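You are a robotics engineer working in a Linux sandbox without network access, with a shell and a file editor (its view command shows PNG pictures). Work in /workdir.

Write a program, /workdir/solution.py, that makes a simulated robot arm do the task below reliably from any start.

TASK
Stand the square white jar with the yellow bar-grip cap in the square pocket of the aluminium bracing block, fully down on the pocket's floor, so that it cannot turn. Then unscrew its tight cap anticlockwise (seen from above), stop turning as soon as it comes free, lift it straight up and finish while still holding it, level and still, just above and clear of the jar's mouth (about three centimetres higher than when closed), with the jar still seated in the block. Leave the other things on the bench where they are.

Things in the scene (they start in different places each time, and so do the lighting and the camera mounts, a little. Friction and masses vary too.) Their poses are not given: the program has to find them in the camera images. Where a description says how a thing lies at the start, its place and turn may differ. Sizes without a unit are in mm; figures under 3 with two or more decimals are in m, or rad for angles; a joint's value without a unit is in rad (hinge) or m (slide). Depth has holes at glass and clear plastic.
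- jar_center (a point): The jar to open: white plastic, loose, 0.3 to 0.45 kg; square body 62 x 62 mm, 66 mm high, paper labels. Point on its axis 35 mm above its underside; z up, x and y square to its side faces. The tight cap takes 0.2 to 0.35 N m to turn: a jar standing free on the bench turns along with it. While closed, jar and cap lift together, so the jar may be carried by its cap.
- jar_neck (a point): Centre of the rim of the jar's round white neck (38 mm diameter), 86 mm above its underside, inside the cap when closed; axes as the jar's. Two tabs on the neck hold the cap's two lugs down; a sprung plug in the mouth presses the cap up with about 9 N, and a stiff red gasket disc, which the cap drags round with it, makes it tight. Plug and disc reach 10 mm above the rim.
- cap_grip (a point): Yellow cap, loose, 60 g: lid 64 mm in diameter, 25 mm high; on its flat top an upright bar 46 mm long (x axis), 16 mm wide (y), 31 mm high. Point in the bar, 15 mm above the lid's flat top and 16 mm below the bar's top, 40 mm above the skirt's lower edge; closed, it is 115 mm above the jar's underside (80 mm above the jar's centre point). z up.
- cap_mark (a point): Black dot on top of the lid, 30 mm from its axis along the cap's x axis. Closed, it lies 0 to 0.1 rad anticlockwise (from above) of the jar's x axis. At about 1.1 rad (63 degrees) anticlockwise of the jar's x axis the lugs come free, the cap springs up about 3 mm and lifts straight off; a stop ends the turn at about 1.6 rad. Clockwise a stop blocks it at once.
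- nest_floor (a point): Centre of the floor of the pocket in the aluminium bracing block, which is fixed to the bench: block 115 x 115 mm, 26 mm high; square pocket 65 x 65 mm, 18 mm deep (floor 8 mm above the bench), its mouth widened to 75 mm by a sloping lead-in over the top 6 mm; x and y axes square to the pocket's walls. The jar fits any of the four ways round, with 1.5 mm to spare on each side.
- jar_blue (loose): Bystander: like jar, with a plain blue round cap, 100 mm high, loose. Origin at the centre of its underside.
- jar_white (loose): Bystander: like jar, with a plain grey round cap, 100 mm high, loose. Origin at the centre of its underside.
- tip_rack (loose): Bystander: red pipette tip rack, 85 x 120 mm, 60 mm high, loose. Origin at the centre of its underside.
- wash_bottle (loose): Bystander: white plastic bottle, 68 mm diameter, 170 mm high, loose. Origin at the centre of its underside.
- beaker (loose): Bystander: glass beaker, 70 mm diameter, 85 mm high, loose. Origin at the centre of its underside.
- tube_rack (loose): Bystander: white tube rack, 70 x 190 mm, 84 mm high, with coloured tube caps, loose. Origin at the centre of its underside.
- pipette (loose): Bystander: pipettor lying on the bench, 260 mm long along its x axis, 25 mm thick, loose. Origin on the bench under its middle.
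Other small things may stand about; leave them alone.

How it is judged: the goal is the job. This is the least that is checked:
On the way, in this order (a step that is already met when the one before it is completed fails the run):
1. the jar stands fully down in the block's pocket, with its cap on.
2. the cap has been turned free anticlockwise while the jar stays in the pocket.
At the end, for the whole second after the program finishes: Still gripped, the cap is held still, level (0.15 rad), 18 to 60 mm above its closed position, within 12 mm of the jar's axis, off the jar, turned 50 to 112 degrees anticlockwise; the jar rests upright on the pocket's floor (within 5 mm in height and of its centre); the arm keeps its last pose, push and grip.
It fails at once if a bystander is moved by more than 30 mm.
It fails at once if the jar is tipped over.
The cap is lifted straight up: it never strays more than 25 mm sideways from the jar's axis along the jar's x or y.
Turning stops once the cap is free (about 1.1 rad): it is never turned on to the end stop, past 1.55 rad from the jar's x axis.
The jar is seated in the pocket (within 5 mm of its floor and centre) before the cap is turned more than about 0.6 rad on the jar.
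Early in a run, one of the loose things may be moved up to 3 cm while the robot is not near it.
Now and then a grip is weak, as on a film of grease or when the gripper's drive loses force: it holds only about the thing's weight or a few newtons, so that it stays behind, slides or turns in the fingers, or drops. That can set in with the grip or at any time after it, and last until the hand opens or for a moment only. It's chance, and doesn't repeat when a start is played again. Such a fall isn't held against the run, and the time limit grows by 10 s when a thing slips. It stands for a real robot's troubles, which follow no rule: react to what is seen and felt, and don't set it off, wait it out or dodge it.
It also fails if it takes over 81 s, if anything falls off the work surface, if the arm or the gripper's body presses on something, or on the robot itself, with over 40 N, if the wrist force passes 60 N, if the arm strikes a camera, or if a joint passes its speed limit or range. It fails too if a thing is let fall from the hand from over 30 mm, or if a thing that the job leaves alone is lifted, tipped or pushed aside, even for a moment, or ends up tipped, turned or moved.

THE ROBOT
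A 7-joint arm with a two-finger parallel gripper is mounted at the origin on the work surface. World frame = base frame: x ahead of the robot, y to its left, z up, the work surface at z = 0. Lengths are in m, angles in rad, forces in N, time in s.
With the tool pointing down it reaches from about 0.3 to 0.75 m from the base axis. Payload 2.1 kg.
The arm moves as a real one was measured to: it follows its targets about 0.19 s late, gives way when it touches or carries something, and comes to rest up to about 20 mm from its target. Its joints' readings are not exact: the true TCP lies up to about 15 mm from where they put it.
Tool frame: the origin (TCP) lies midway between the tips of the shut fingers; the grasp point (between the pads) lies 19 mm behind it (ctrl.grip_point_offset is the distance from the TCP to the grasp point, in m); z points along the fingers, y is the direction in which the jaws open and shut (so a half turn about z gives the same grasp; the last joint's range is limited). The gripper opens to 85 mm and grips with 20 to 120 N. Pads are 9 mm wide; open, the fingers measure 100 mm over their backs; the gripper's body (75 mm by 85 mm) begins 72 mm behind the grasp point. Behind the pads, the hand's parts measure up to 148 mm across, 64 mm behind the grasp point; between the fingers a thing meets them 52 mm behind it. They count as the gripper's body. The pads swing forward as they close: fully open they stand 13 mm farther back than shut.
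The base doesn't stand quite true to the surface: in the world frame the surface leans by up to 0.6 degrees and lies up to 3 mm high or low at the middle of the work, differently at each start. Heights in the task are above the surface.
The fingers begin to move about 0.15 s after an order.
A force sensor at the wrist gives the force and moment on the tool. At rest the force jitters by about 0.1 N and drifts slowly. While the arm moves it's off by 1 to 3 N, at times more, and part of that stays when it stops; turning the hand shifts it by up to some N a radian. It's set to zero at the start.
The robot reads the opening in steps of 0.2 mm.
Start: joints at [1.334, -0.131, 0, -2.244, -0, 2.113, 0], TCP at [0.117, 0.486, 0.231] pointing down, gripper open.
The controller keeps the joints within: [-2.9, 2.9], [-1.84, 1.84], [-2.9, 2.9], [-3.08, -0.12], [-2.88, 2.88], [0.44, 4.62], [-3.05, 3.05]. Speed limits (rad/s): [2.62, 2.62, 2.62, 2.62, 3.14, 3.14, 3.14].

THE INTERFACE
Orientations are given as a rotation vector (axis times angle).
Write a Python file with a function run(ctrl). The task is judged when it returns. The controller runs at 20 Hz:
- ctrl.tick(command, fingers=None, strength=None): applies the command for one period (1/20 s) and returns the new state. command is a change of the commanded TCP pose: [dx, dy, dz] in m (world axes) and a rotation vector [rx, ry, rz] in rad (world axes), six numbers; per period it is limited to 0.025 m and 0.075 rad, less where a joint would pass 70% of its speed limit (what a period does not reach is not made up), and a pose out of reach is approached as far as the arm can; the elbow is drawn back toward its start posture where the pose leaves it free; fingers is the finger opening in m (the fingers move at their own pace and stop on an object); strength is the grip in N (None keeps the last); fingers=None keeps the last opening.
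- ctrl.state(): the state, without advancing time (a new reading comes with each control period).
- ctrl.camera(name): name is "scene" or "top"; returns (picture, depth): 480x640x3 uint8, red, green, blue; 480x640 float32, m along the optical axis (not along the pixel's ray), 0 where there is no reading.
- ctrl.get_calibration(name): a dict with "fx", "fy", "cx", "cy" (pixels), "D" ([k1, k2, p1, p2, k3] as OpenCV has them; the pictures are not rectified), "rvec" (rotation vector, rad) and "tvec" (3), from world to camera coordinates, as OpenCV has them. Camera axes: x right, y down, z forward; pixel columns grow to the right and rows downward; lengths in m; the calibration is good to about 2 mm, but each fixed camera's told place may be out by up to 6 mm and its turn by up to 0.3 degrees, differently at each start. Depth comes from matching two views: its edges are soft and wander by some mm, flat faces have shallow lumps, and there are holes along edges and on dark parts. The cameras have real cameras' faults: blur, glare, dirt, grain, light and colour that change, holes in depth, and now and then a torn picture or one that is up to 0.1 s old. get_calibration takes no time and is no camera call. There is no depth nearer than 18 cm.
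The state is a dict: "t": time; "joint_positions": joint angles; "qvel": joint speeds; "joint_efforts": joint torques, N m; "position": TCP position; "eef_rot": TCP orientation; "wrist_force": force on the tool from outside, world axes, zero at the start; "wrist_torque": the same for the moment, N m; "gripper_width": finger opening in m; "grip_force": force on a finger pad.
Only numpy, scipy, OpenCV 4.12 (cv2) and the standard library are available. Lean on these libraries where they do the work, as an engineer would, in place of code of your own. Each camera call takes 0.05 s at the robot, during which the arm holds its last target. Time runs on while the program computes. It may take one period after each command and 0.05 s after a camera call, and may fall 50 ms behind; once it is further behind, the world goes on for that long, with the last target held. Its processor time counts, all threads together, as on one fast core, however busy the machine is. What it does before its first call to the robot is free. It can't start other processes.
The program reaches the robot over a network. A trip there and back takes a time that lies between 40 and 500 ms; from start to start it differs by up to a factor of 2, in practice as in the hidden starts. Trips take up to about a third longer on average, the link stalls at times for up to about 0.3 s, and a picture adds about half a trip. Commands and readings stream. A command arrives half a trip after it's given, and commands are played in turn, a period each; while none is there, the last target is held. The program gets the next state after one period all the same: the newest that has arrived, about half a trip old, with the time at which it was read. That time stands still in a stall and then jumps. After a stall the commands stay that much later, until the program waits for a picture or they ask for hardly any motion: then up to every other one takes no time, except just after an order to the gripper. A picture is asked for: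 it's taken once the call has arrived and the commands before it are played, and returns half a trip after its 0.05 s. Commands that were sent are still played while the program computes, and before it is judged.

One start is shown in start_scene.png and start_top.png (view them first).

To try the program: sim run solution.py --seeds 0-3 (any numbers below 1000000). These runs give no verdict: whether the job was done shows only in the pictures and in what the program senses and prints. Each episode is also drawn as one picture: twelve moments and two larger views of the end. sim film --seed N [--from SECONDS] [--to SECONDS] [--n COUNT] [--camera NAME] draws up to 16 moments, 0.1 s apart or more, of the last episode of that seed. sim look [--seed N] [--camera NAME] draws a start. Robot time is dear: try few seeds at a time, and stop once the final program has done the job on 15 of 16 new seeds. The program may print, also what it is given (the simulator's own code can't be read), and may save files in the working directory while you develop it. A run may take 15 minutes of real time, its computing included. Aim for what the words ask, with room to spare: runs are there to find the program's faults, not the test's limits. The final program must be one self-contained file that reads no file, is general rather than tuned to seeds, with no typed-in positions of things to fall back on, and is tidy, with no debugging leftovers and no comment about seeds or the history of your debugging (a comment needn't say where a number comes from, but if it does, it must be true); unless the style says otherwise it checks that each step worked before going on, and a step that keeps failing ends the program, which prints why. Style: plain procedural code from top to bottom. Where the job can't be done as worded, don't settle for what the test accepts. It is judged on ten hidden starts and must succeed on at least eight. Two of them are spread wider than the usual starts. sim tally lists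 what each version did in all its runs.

View /workdir/start_scene.png

View /workdir/start_top.png

```bash
cd /workdir; ls -la; sim --help; sim run --help; sim film --help; sim look --help; nproc; python3 -c "import cv2,scipy,numpy;print(cv2.__version__,scipy.__version__,numpy.__version__)"; python3 -c "import matplotlib"
```

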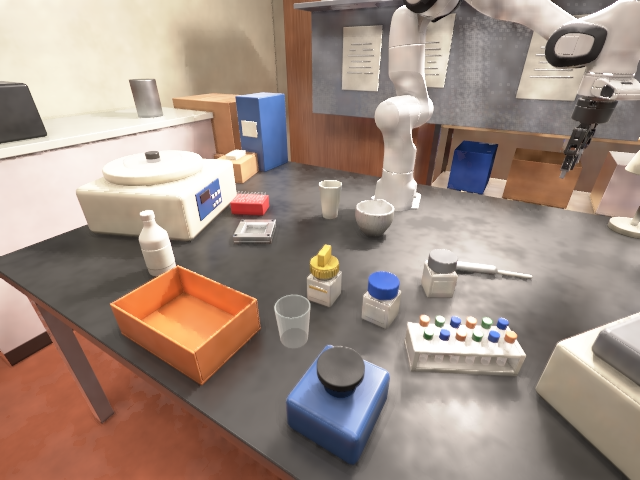

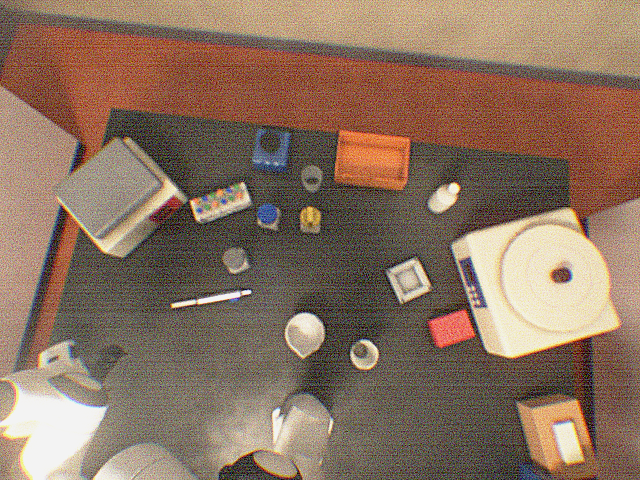

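```text
total 1132
drwxr-xr-x  3 agent agent   4096 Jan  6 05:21 .
drwxr-xr-x 23 root  root    4096 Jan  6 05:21 ..
drwxr-xr-x  2 agent agent   4096 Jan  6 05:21 pics
-rw-r--r--  1 agent agent 340577 Jan  1  1970 start_scene.png
-rw-r--r--  1 agent agent 801504 Jan  1  1970 start_top.png
usage: sim [-h] {run,look,film,tally} ...

positional arguments:
  {run,look,film,tally}

options:
  -h, --help            show this help message and exit
usage: sim run [-h] [--seeds SEEDS] [--film] program

positional arguments:
  program

options:
  -h, --help     show this help message and exit
  --seeds SEEDS
  --film
usage: sim film [-h] [--seed SEED] [--from START] [--to STOP] [--n N]
                [--camera CAMERA]

options:
  -h, --help       show this help message and exit
  --seed SEED
  --from START
  --to STOP
  --n N
  --camera CAMERA
usage: sim look [-h] [--seed SEED] [--camera CAMERA]

options:
  -h, --help       show this help message and exit
  --seed SEED
  --camera CAMERA
4
4.12.0 1.16.1 2.3.5
Traceback (most recent call last):
  File "<string>", line 1, in <module>
    import matplotlib
ModuleNotFoundError: No module named 'matplotlib'
```

```bash
cd /workdir; mkdir -p data; cat > cap.py <<'E'
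import numpy as np, pickle, time, os
def run(ctrl):
    d={'cal':{n:ctrl.get_calibration(n) for n in('scene','top')},'scene':[],'top':[]}
    s=ctrl.state(); d['s']=s
    for i in range(4):
        for n in('scene','top'):
            d[n].append(ctrl.camera(n))
    print(s, ctrl.state()['t'], ctrl.grip_point_offset, [a for a in dir(ctrl) if a[0]!='_'])
    print(d['cal'])
    k=len(os.listdir('data'))
    pickle.dump(d,open('data/c_%d.pkl'%int(time.time()*1000),'wb'))
E
time sim run cap.py --seeds 0-5; ls data pics
```

```text
seed 0: ran (4.8 s)
  peaks (forces smoothed over 0.04 s; joint_speed as a share of its limit): {'wrist_N': 0.03, 'joint_speed': 0.0}
  printed:
    {'t': 0.0, 'joint_positions': array([ 1.33399071e+00, -1.27486822e-01,  1.75540596e-05, -2.24336864e+00,
           -1.22363715e-07,  2.11277544e+00,  1.71590367e-05]), 'qvel': array([-0.00353547, -0.00163531, -0.00315368, -0.00033131,  0.00136328,
            0.00561513,  0.00057542]), 'joint_efforts': array([ -0.07799993, -27.3022471 ,  -0.13854537,  23.3195388 ,
             0.67973195,   2.42464173,  -0.06525566]), 'position': array([0.11725675, 0.48590585, 0.22967052]), 'eef_rot': array([ 2.46678553,  1.9422864 , -0.00382907]), 'wrist_force': array([0., 0., 0.]), 'wrist_torque': array([-0.00316353, -0.00204629, -0.00475845]), 'grip_force': 0.0, 'gripper_width': 0.085383} 3.3833 0.0187 ['Unreachable', 'camera', 'get_calibration', 'grip_point_offset', 'state', 'tick']
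    {'scene': {'fx': 328.79999999999995, 'fy': 328.79999999999995, 'cx': 319.5, 'cy': 239.5, 'D': array([-0.0076,  0.0103,  0.    ,  0.    ,  0.    ]), 'rvec': array([ 1.13968868,  2.09787169, -1.16568658]), 'tvec': array([ 0.29113391, -0.16676858,  1.2652091 ])}, 'top': {'fx': 366.73, 'fy': 366.79, 'cx': 320.78, 'cy': 231.74, 'D': array([-3.283e-02,  3.659e-02, -2.300e-04,  3.000e-05, -1.260e-02]), 'rvec': array([ 2.08437208, -2.14146159,  0.20825341]), 'tvec': array([0.00672224, 0.57381281, 1.12273256])}}
seed 1: ran (5.6 s)
  peaks (forces smoothed over 0.04 s; joint_speed as a share of its limit): {'wrist_N': 0.05, 'joint_speed': 0.0}
  printed:
    {'t': 0.0, 'joint_positions': array([ 1.33400843e+00, -1.27462420e-01,  2.05851993e-06, -2.24337879e+00,
            3.20997682e-06,  2.11280849e+00, -4.50216140e-06]), 'qvel': array([-0.00309097, -0.00011522,  0.00368304,  0.00300322,  0.00213418,
            0.00261774,  0.0014149 ]), 'joint_efforts': array([ -0.25061652, -27.05290796,  -0.31742183,  23.43249347,
             0.71606424,   2.45784765,  -0.06605132]), 'position': array([0.11725543, 0.48590926, 0.22965655]), 'eef_rot': array([ 2.46676613,  1.94231567, -0.00383564]), 'wrist_force': array([0., 0., 0.]), 'wrist_torque': array([ 0.00469569, -0.01074351,  0.00317858]), 'grip_force': 0.0, 'gripper_width': 0.085383} 4.15 0.0187 ['Unreachable', 'camera', 'get_calibration', 'grip_point_offset', 'state', 'tick']
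    {'scene': {'fx': 328.79999999999995, 'fy': 328.79999999999995, 'cx': 319.5, 'cy': 239.5, 'D': array([-0.0076,  0.0103,  0.    ,  0.    ,  0.    ]), 'rvec': array([ 1.16116045,  2.0353284 , -1.18278084]), 'tvec': array([ 0.26712671, -0.16446341,  1.25303055])}, 'top': {'fx': 366.73, 'fy': 366.79, 'cx': 320.78, 'cy': 231.74, 'D': array([-3.283e-02,  3.659e-02, -2.300e-04,  3.000e-05, -1.260e-02]), 'rvec': array([ 2.06964289, -2.15842198,  0.20933258]), 'tvec': array([0.02879502, 0.56788156, 1.14542537])}}
seed 2: ran (5.36 s)
  peaks (forces smoothed over 0.04 s; joint_speed as a share of its limit): {'wrist_N': 0.04, 'joint_speed': 0.0}
  printed:
    {'t': 0.0, 'joint_positions': array([ 1.33401666e+00, -1.27479584e-01,  9.08294507e-06, -2.24337001e+00,
           -8.84380402e-06,  2.11281253e+00,  2.70083104e-06]), 'qvel': array([ 0.00213563,  0.0013342 ,  0.00201998, -0.00219062,  0.00182416,
            0.00080812,  0.00029838]), 'joint_efforts': array([ -0.03597814, -27.34599821,  -0.13243952,  23.30412932,
             0.69108567,   2.42340446,  -0.10963879]), 'position': array([0.11725218, 0.48591697, 0.2296695 ]), 'eef_rot': array([ 2.46676   ,  1.94233926, -0.00378775]), 'wrist_force': array([0., 0., 0.]), 'wrist_torque': array([ 0.00118259,  0.00616966, -0.00336023]), 'grip_force': 0.0, 'gripper_width': 0.085383} 3.9167 0.0187 ['Unreachable', 'camera', 'get_calibration', 'grip_point_offset', 'state', 'tick']
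    {'scene': {'fx': 328.79999999999995, 'fy': 328.79999999999995, 'cx': 319.5, 'cy': 239.5, 'D': array([-0.0076,  0.0103,  0.    ,  0.    ,  0.    ]), 'rvec': array([ 1.1534373 ,  2.08939482, -1.20671467]), 'tvec': array([ 0.31369171, -0.17646446,  1.27006169])}, 'top': {'fx': 366.73, 'fy': 366.79, 'cx': 320.78, 'cy': 231.74, 'D': array([-3.283e-02,  3.659e-02, -2.300e-04,  3.000e-05, -1.260e-02]), 'rvec': array([ 1.99349379, -2.23080807,  0.22698311]), 'tvec': array([0.05559141, 0.57214947, 1.14654455])}}
seed 3: ran (5.73 s)
  peaks (forces smoothed over 0.04 s; joint_speed as a share of its limit): {'wrist_N': 0.04, 'joint_speed': 0.0}
  printed:
    {'t': 0.0, 'joint_positions': array([ 1.33400587e+00, -1.27477683e-01, -1.95392250e-06, -2.24337074e+00,
            1.77831206e-05,  2.11279859e+00,  6.15438825e-06]), 'qvel': array([ 3.97430820e-04,  1.63241965e-03, -6.37825101e-04, -1.99115756e-03,
           -2.29104870e-05, -1.83561222e-03, -1.58557757e-05]), 'joint_efforts': array([  0.24170169, -27.27411438,   0.15026964,  23.28274229,
             0.6957699 ,   2.45110111,  -0.05762207]), 'position': array([0.11725606, 0.48591123, 0.229667  ]), 'eef_rot': array([ 2.46680468,  1.94229662, -0.00383172]), 'wrist_force': array([0., 0., 0.]), 'wrist_torque': array([-0.00312518, -0.00434457, -0.0066436 ]), 'grip_force': 0.0, 'gripper_width': 0.085383} 4.25 0.0187 ['Unreachable', 'camera', 'get_calibration', 'grip_point_offset', 'state', 'tick']
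    {'scene': {'fx': 328.79999999999995, 'fy': 328.79999999999995, 'cx': 319.5, 'cy': 239.5, 'D': array([-0.0076,  0.0103,  0.    ,  0.    ,  0.    ]), 'rvec': array([ 1.16680044,  2.0889065 , -1.18279373]), 'tvec': array([ 0.30458307, -0.18496564,  1.26426668])}, 'top': {'fx': 366.73, 'fy': 366.79, 'cx': 320.78, 'cy': 231.74, 'D': array([-3.283e-02,  3.659e-02, -2.300e-04,  3.000e-05, -1.260e-02]), 'rvec': array([ 2.14306895, -2.09573426,  0.18484883]), 'tvec': array([0.00565702, 0.55335781, 1.15280812])}}
seed 4: ran (4.56 s)
  peaks (forces smoothed over 0.04 s; joint_speed as a share of its limit): {'wrist_N': 0.04, 'joint_speed': 0.0}
  printed:
    {'t': 0.0, 'joint_positions': array([ 1.33400477e+00, -1.27460560e-01,  5.97589581e-06, -2.24336088e+00,
            5.31961437e-06,  2.11280210e+00, -1.76989631e-05]), 'qvel': array([-0.00106572, -0.00203589, -0.00179887,  0.00036549,  0.00104849,
           -0.00035924,  0.00010189]), 'joint_efforts': array([ -0.17144891, -27.10810278,  -0.29446358,  23.39615492,
             0.67269806,   2.5001793 ,  -0.11999361]), 'position': array([0.11725624, 0.48591478, 0.22966327]), 'eef_rot': array([ 2.46675968,  1.94233523, -0.00382503]), 'wrist_force': array([0., 0., 0.]), 'wrist_torque': array([ 0.01233994, -0.00886306,  0.01325168]), 'grip_force': 0.0, 'gripper_width': 0.085383} 3.15 0.0187 ['Unreachable', 'camera', 'get_calibration', 'grip_point_offset', 'state', 'tick']
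    {'scene': {'fx': 328.79999999999995, 'fy': 328.79999999999995, 'cx': 319.5, 'cy': 239.5, 'D': array([-0.0076,  0.0103,  0.    ,  0.    ,  0.    ]), 'rvec': array([ 1.15998572,  2.03668797, -1.21156697]), 'tvec': array([ 0.26001512, -0.14339746,  1.2894801 ])}, 'top': {'fx': 366.73, 'fy': 366.79, 'cx': 320.78, 'cy': 231.74, 'D': array([-3.283e-02,  3.659e-02, -2.300e-04,  3.000e-05, -1.260e-02]), 'rvec': array([ 2.20401408, -2.01078552,  0.21167672]), 'tvec': array([-0.03810682,  0.57418155,  1.14581352])}}
seed 5: ran (4.94 s)
  peaks (forces smoothed over 0.04 s; joint_speed as a share of its limit): {'wrist_N': 0.03, 'joint_speed': 0.0}
  printed:
    {'t': 0.0, 'joint_positions': array([ 1.33400704e+00, -1.27493425e-01,  2.93998771e-06, -2.24338822e+00,
            7.34726275e-06,  2.11278274e+00, -2.09571421e-05]), 'qvel': array([-1.87725071e-03, -2.88303994e-03,  1.40275353e-03,  6.30600052e-05,
            1.59206208e-03, -3.87280179e-03, -2.12389840e-03]), 'joint_efforts': array([ -0.0642146 , -27.41944532,  -0.15477488,  23.23796279,
             0.66215923,   2.41080399,  -0.04830409]), 'position': array([0.11725285, 0.48590112, 0.22966548]), 'eef_rot': array([ 2.46675282,  1.94233277, -0.00384415]), 'wrist_force': array([0., 0., 0.]), 'wrist_torque': array([-0.00104287,  0.00279142,  0.00447468]), 'grip_force': 0.0, 'gripper_width': 0.085383} 3.5167 0.0187 ['Unreachable', 'camera', 'get_calibration', 'grip_point_offset', 'state', 'tick']
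    {'scene': {'fx': 328.79999999999995, 'fy': 328.79999999999995, 'cx': 319.5, 'cy': 239.5, 'D': array([-0.0076,  0.0103,  0.    ,  0.    ,  0.    ]), 'rvec': array([ 1.10670835,  2.09207785, -1.1797572 ]), 'tvec': array([ 0.31691659, -0.14750651,  1.25695924])}, 'top': {'fx': 366.73, 'fy': 366.79, 'cx': 320.78, 'cy': 231.74, 'D': array([-3.283e-02,  3.659e-02, -2.300e-04,  3.000e-05, -1.260e-02]), 'rvec': array([ 2.10583886, -2.13805558,  0.21922975]), 'tvec': array([0.00222076, 0.56351982, 1.13464161])}}
6 run
data:
c_1799212940561.pkl
c_1799212942556.pkl
c_1799212942612.pkl
c_1799212943246.pkl
c_1799212952123.pkl
c_1799212952965.pkl

pics:

real	0m24.826s
user	0m0.025s
sys	0m0.004s
```

```bash
cd /workdir; cat > lib.py <<'E'
import numpy as np, cv2, pickle, glob
def load(): return [pickle.load(open(f,'rb')) for f in sorted(glob.glob('data/c_*.pkl'))]
def KK(c): return np.array([[c['fx'],0,c['cx']],[0,c['fy'],c['cy']],[0,0,1.]])
def cloud(c,dep):
    u,v=np.meshgrid(np.arange(640.),np.arange(480.))
    r=cv2.undistortPoints(np.stack([u,v],-1).reshape(-1,1,2),KK(c),c['D']).reshape(480,640,2)
    P=np.concatenate([r,np.ones((480,640,1))],-1)*dep[...,None]
    R=cv2.Rodrigues(c['rvec'])[0]
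    return (P-c['tvec'])@R
def proj(c,P): return cv2.projectPoints(np.asarray(P,float).reshape(-1,3),c['rvec'],c['tvec'],KK(c),c['D'])[0].reshape(-1,2)
def campos(c): return -cv2.Rodrigues(c['rvec'])[0].T@c['tvec']
E
cat > v1.py <<'E'
from lib import *
D=load()
for n in('scene','top'):
    ims=[]
    for d in D:
        print(n,campos(d['cal'][n]))
        ims.append(d[n][0][0][...,::-1])
    cv2.imwrite(f'pics/all_{n}.png',np.vstack([np.hstack(ims[:3]),np.hstack(ims[3:])]))
d=D[0];o=[]
for n in('scene','top'):
    dep=d[n][0][1];P=cloud(d['cal'][n],dep)
    h=cv2.applyColorMap(np.clip((P[...,2]+.02)/.16*255,0,255).astype('u1'),cv2.COLORMAP_TURBO);h[dep==0]=0
    o.append(np.vstack([d[n][0][0][...,::-1],h]))
cv2.imwrite('pics/h.png',cv2.resize(np.hstack(o),None,fx=1.5,fy=1.5))
E
python3 v1.py
```

View /workdir/pics/all_top.png

View /workdir/pics/all_scene.png

View /workdir/pics/h.png

```text
scene [1.14333938 0.37627279 0.51431376]
scene [1.15033776 0.35571637 0.46763163]
scene [1.16108242 0.38323258 0.49761362]
scene [1.15683129 0.36841113 0.50136612]
scene [1.16136854 0.39571419 0.49554314]
scene [1.14977872 0.36192819 0.499157  ]
top [ 0.33740309 -0.01153572  1.21485012]
top [0.32902748 0.00615704 1.23572688]
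top [0.32788369 0.01334925 1.23988866]
top [0.33186725 0.00239448 1.23493394]
top [ 0.32861853 -0.00466402  1.23936004]
top [0.33079406 0.00621321 1.22290956]
```

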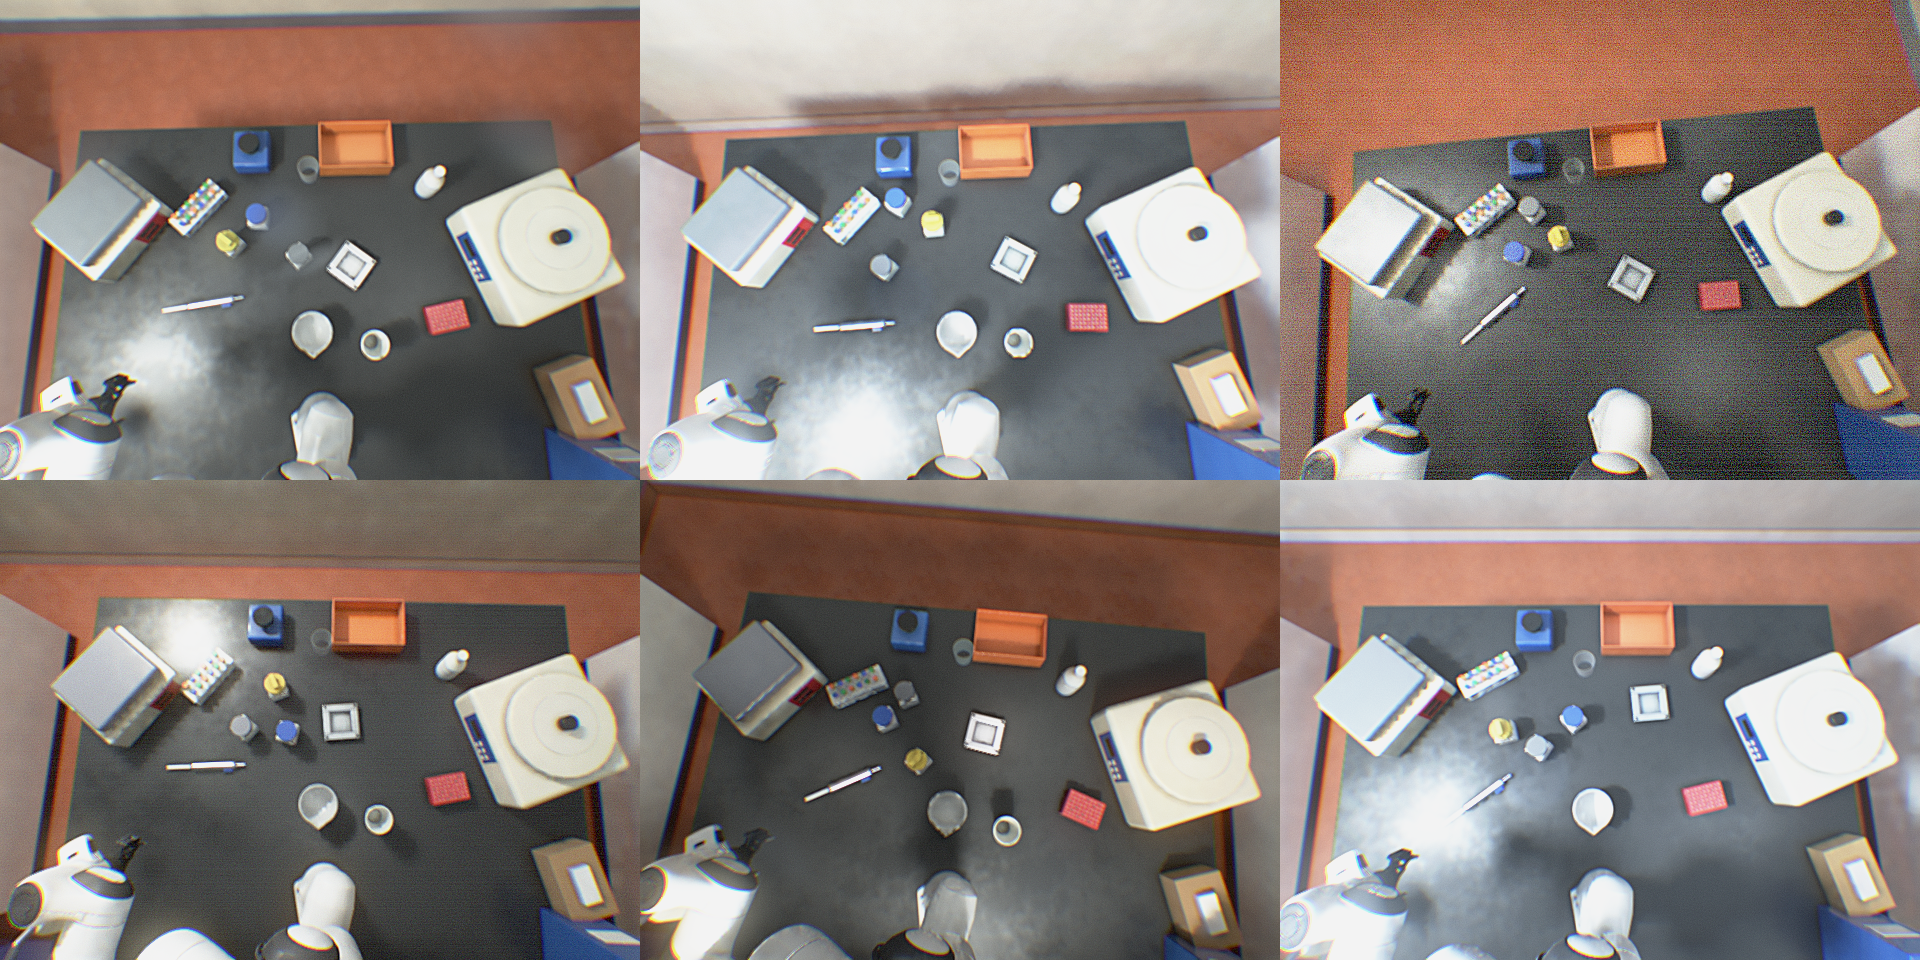

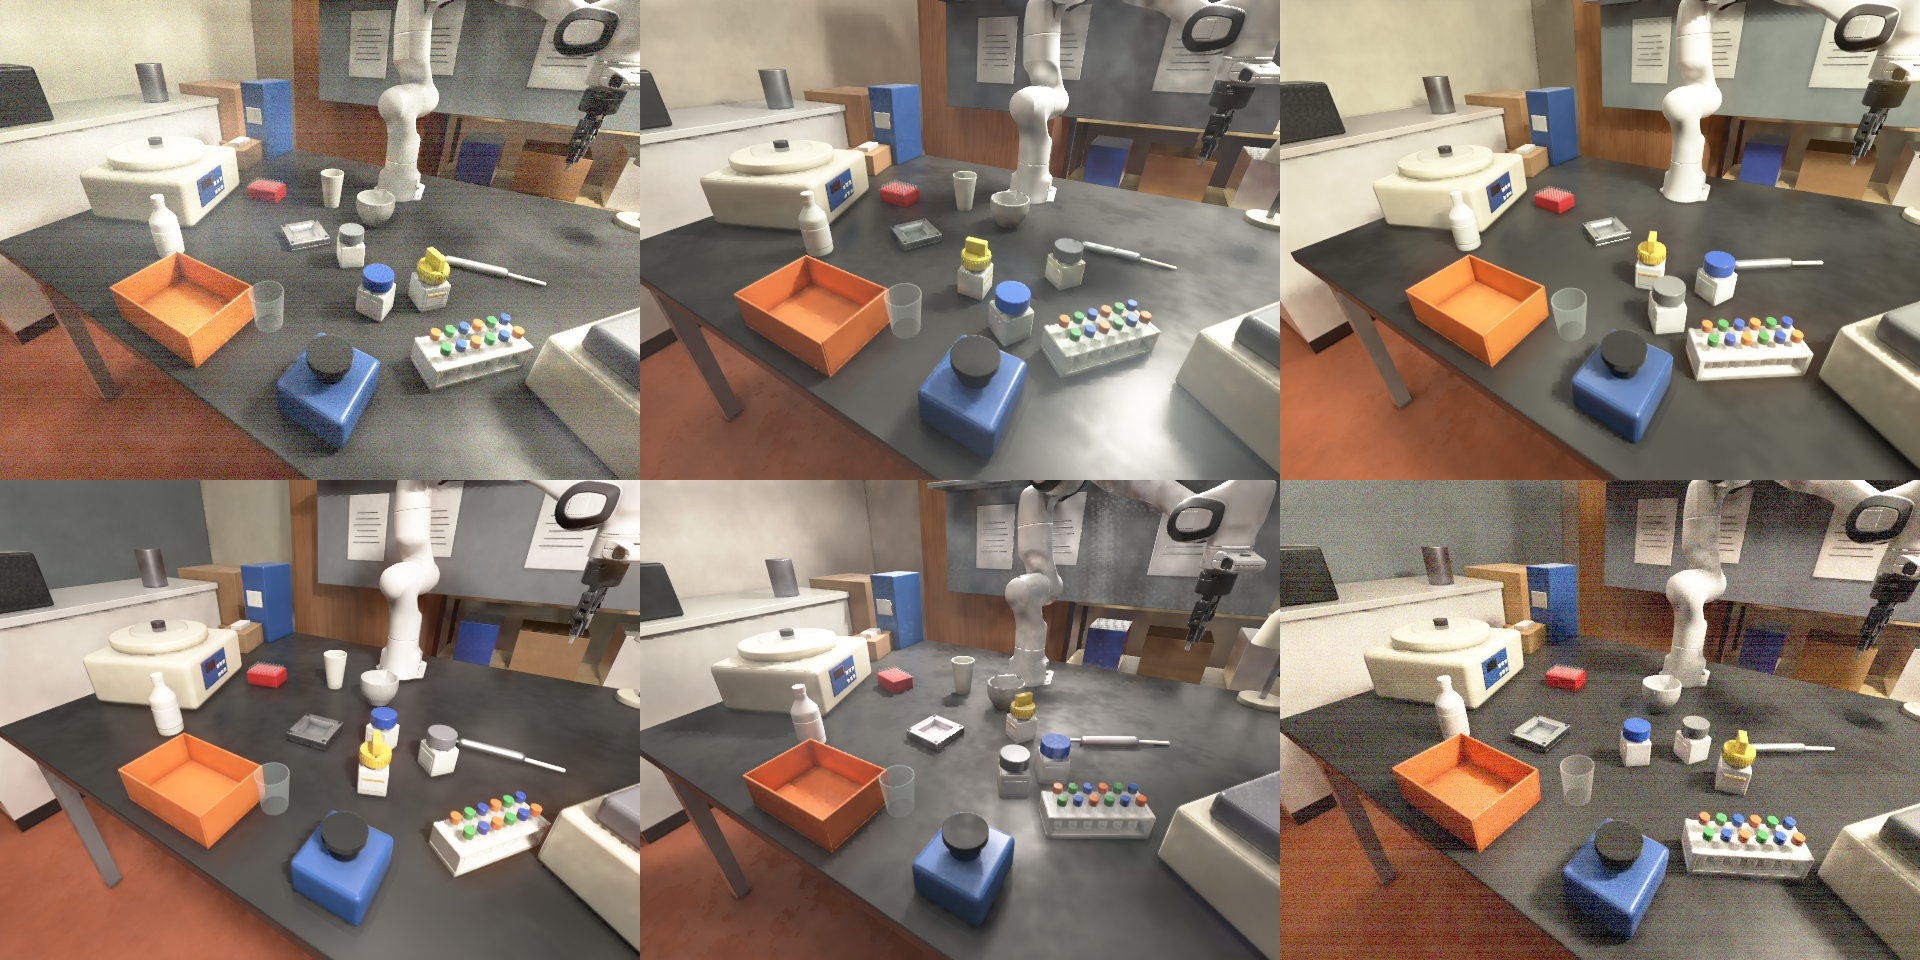

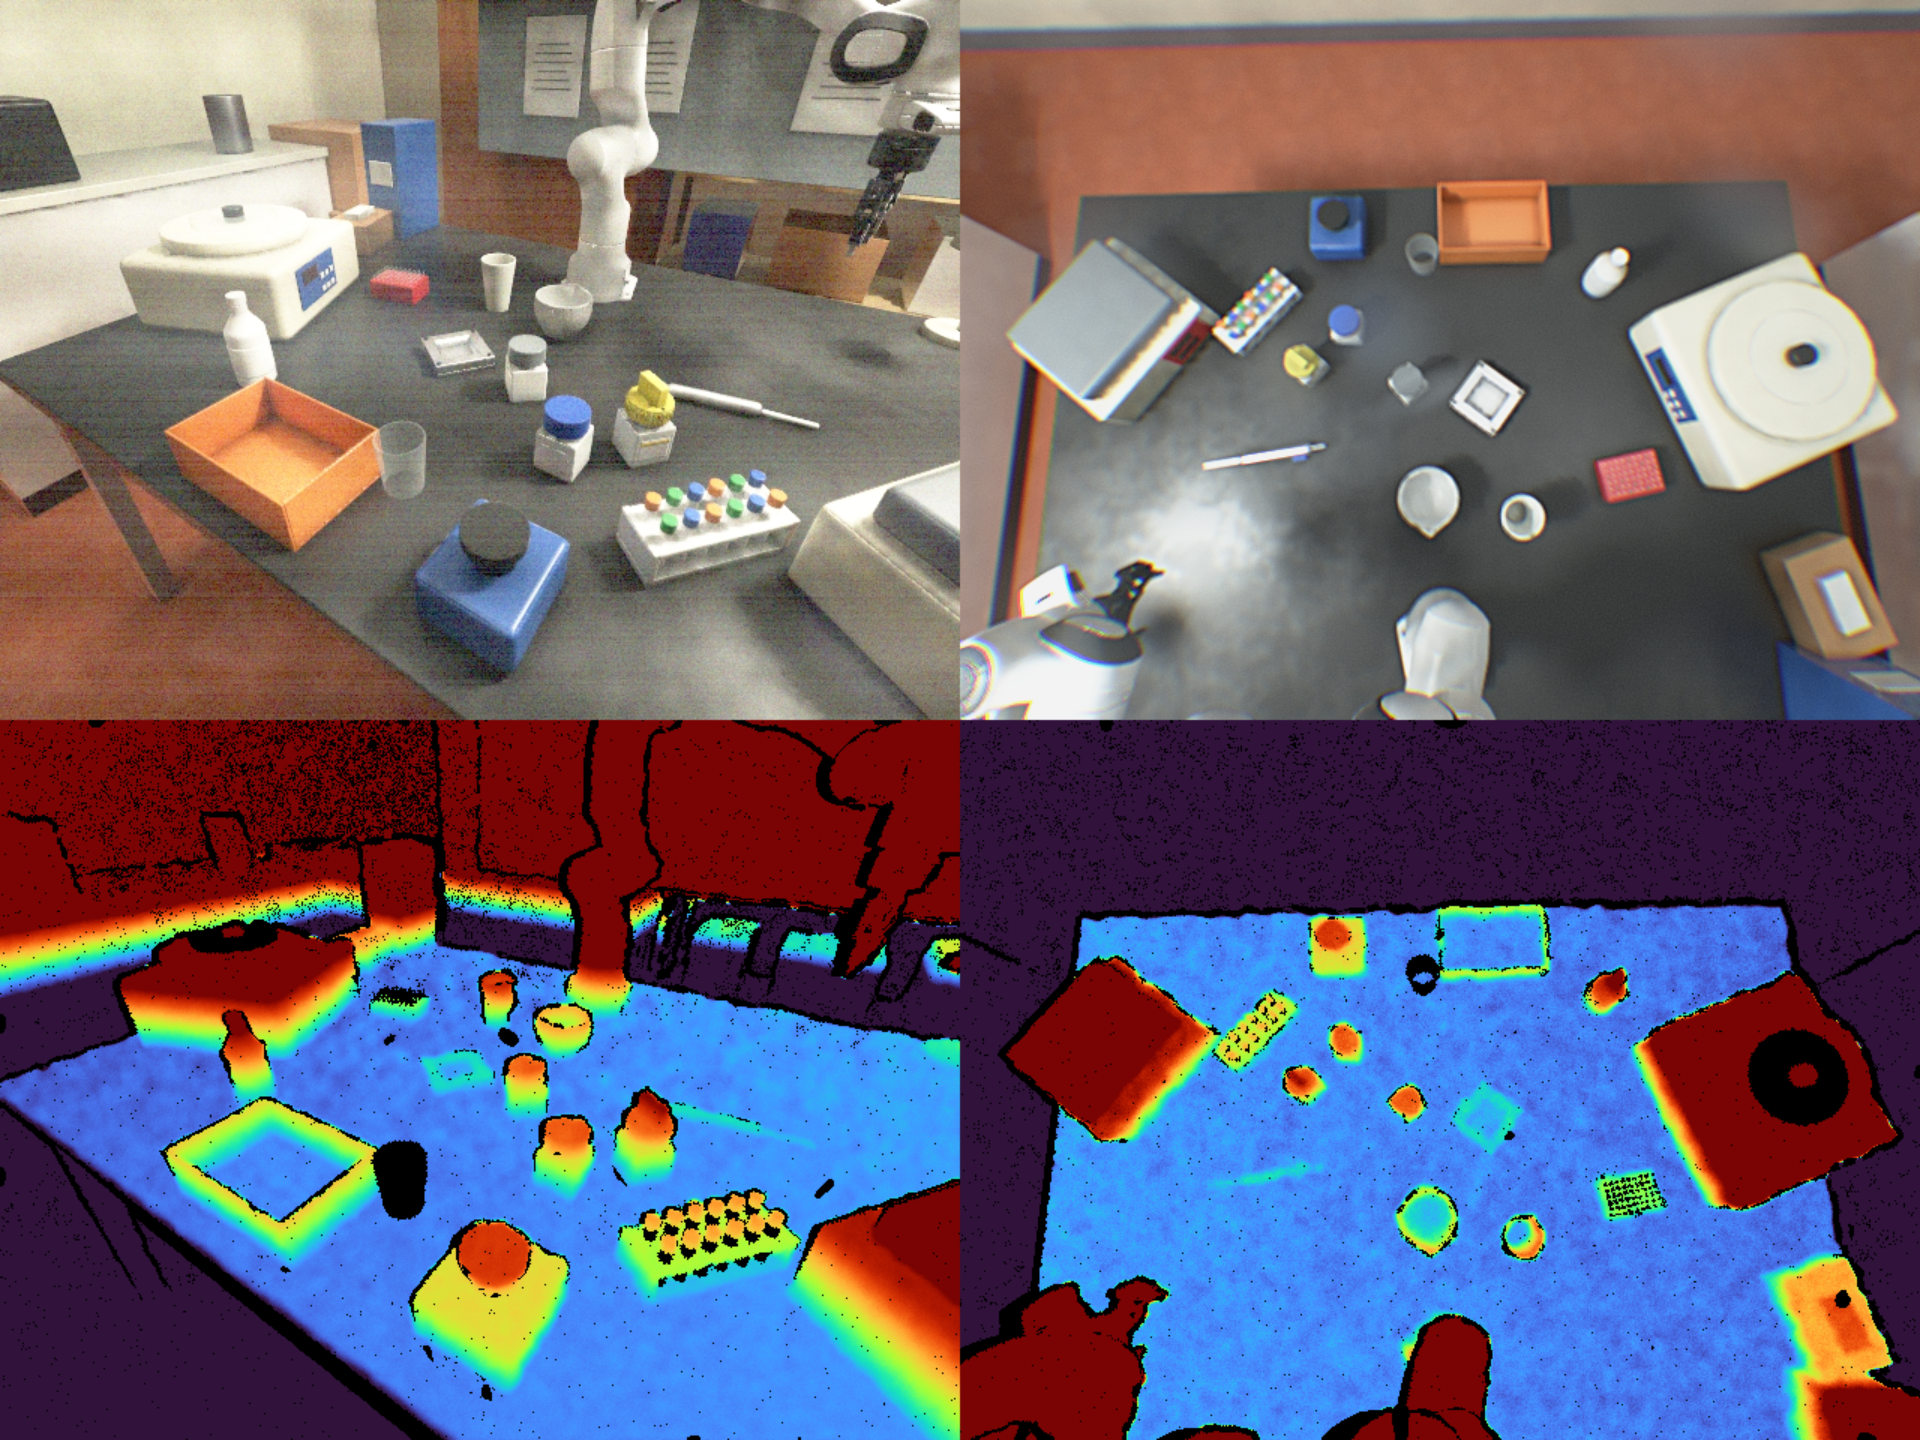

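```bash
cd /workdir; cat > v2.py <<'E'
from lib import *
D=load()
J={'top':[(229,242),(293,222),(280,238),(276,205),(278,281),(222,250)],'scene':[(432,278),(336,267),(371,260),(374,282),(382,237),(456,282)]}
B={'top':[(352,265),(373,259),(351,278),(341,241),(345,253),(370,223)],'scene':[(305,235),(276,234),(326,232),(314,250),(296,252),(260,252)]}
for nm,T in(('jar',J),('blk',B)):
  rows=[]
  for n in('scene','top'):
    r1=[];r2=[]
    for d,(u,v) in zip(D,T[n]):
        w=40 if n=='scene' or nm=='blk' else 26
        im=np.mean([f[0] for f in d[n]],0).astype('u1')[v-w:v+w,u-w:u+w,::-1]
        dep=d[n][0][1];P=cloud(d['cal'][n],dep)
        h=cv2.applyColorMap(np.clip((P[...,2]+.01)/(.15 if nm=='jar' else .05)*255,0,255).astype('u1'),cv2.COLORMAP_TURBO);h[dep==0]=0
        r1.append(cv2.resize(im,(320,320),interpolation=cv2.INTER_CUBIC));r2.append(cv2.resize(h[v-w:v+w,u-w:u+w],(320,320),interpolation=0))
    rows+=[np.hstack(r1),np.hstack(r2)]
  cv2.imwrite(f'pics/{nm}.png',np.vstack(rows))
for d in D:
  for n in('scene','top'):
    a=np.array([f[1] for f in d[n]]);ok=(a>0).all(0)&(a[0]<1.3)
    print(n,np.median(a.std(0)[ok]), np.median(np.array([f[0] for f in d[n]]).std(0)))
E
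python3 v2.py
```

View /workdir/pics/jar.png

View /workdir/pics/blk.png

```text
scene 0.0014940819 8.257572282456872
top 0.0021482783 1.7853571071357126
scene 0.0014250348 2.165063509461097
top 0.0021728175 1.7853571071357126
scene 0.0015238442 1.4142135623730951
top 0.0021791253 14.439529078193651
scene 0.0014949328 1.299038105676658
top 0.0021810553 4.06201920231798
scene 0.0014934912 3.418698582794336
top 0.0021532527 2.680951323690902
scene 0.0015164537 8.104782538723663
top 0.0021752545 2.165063509461097
```

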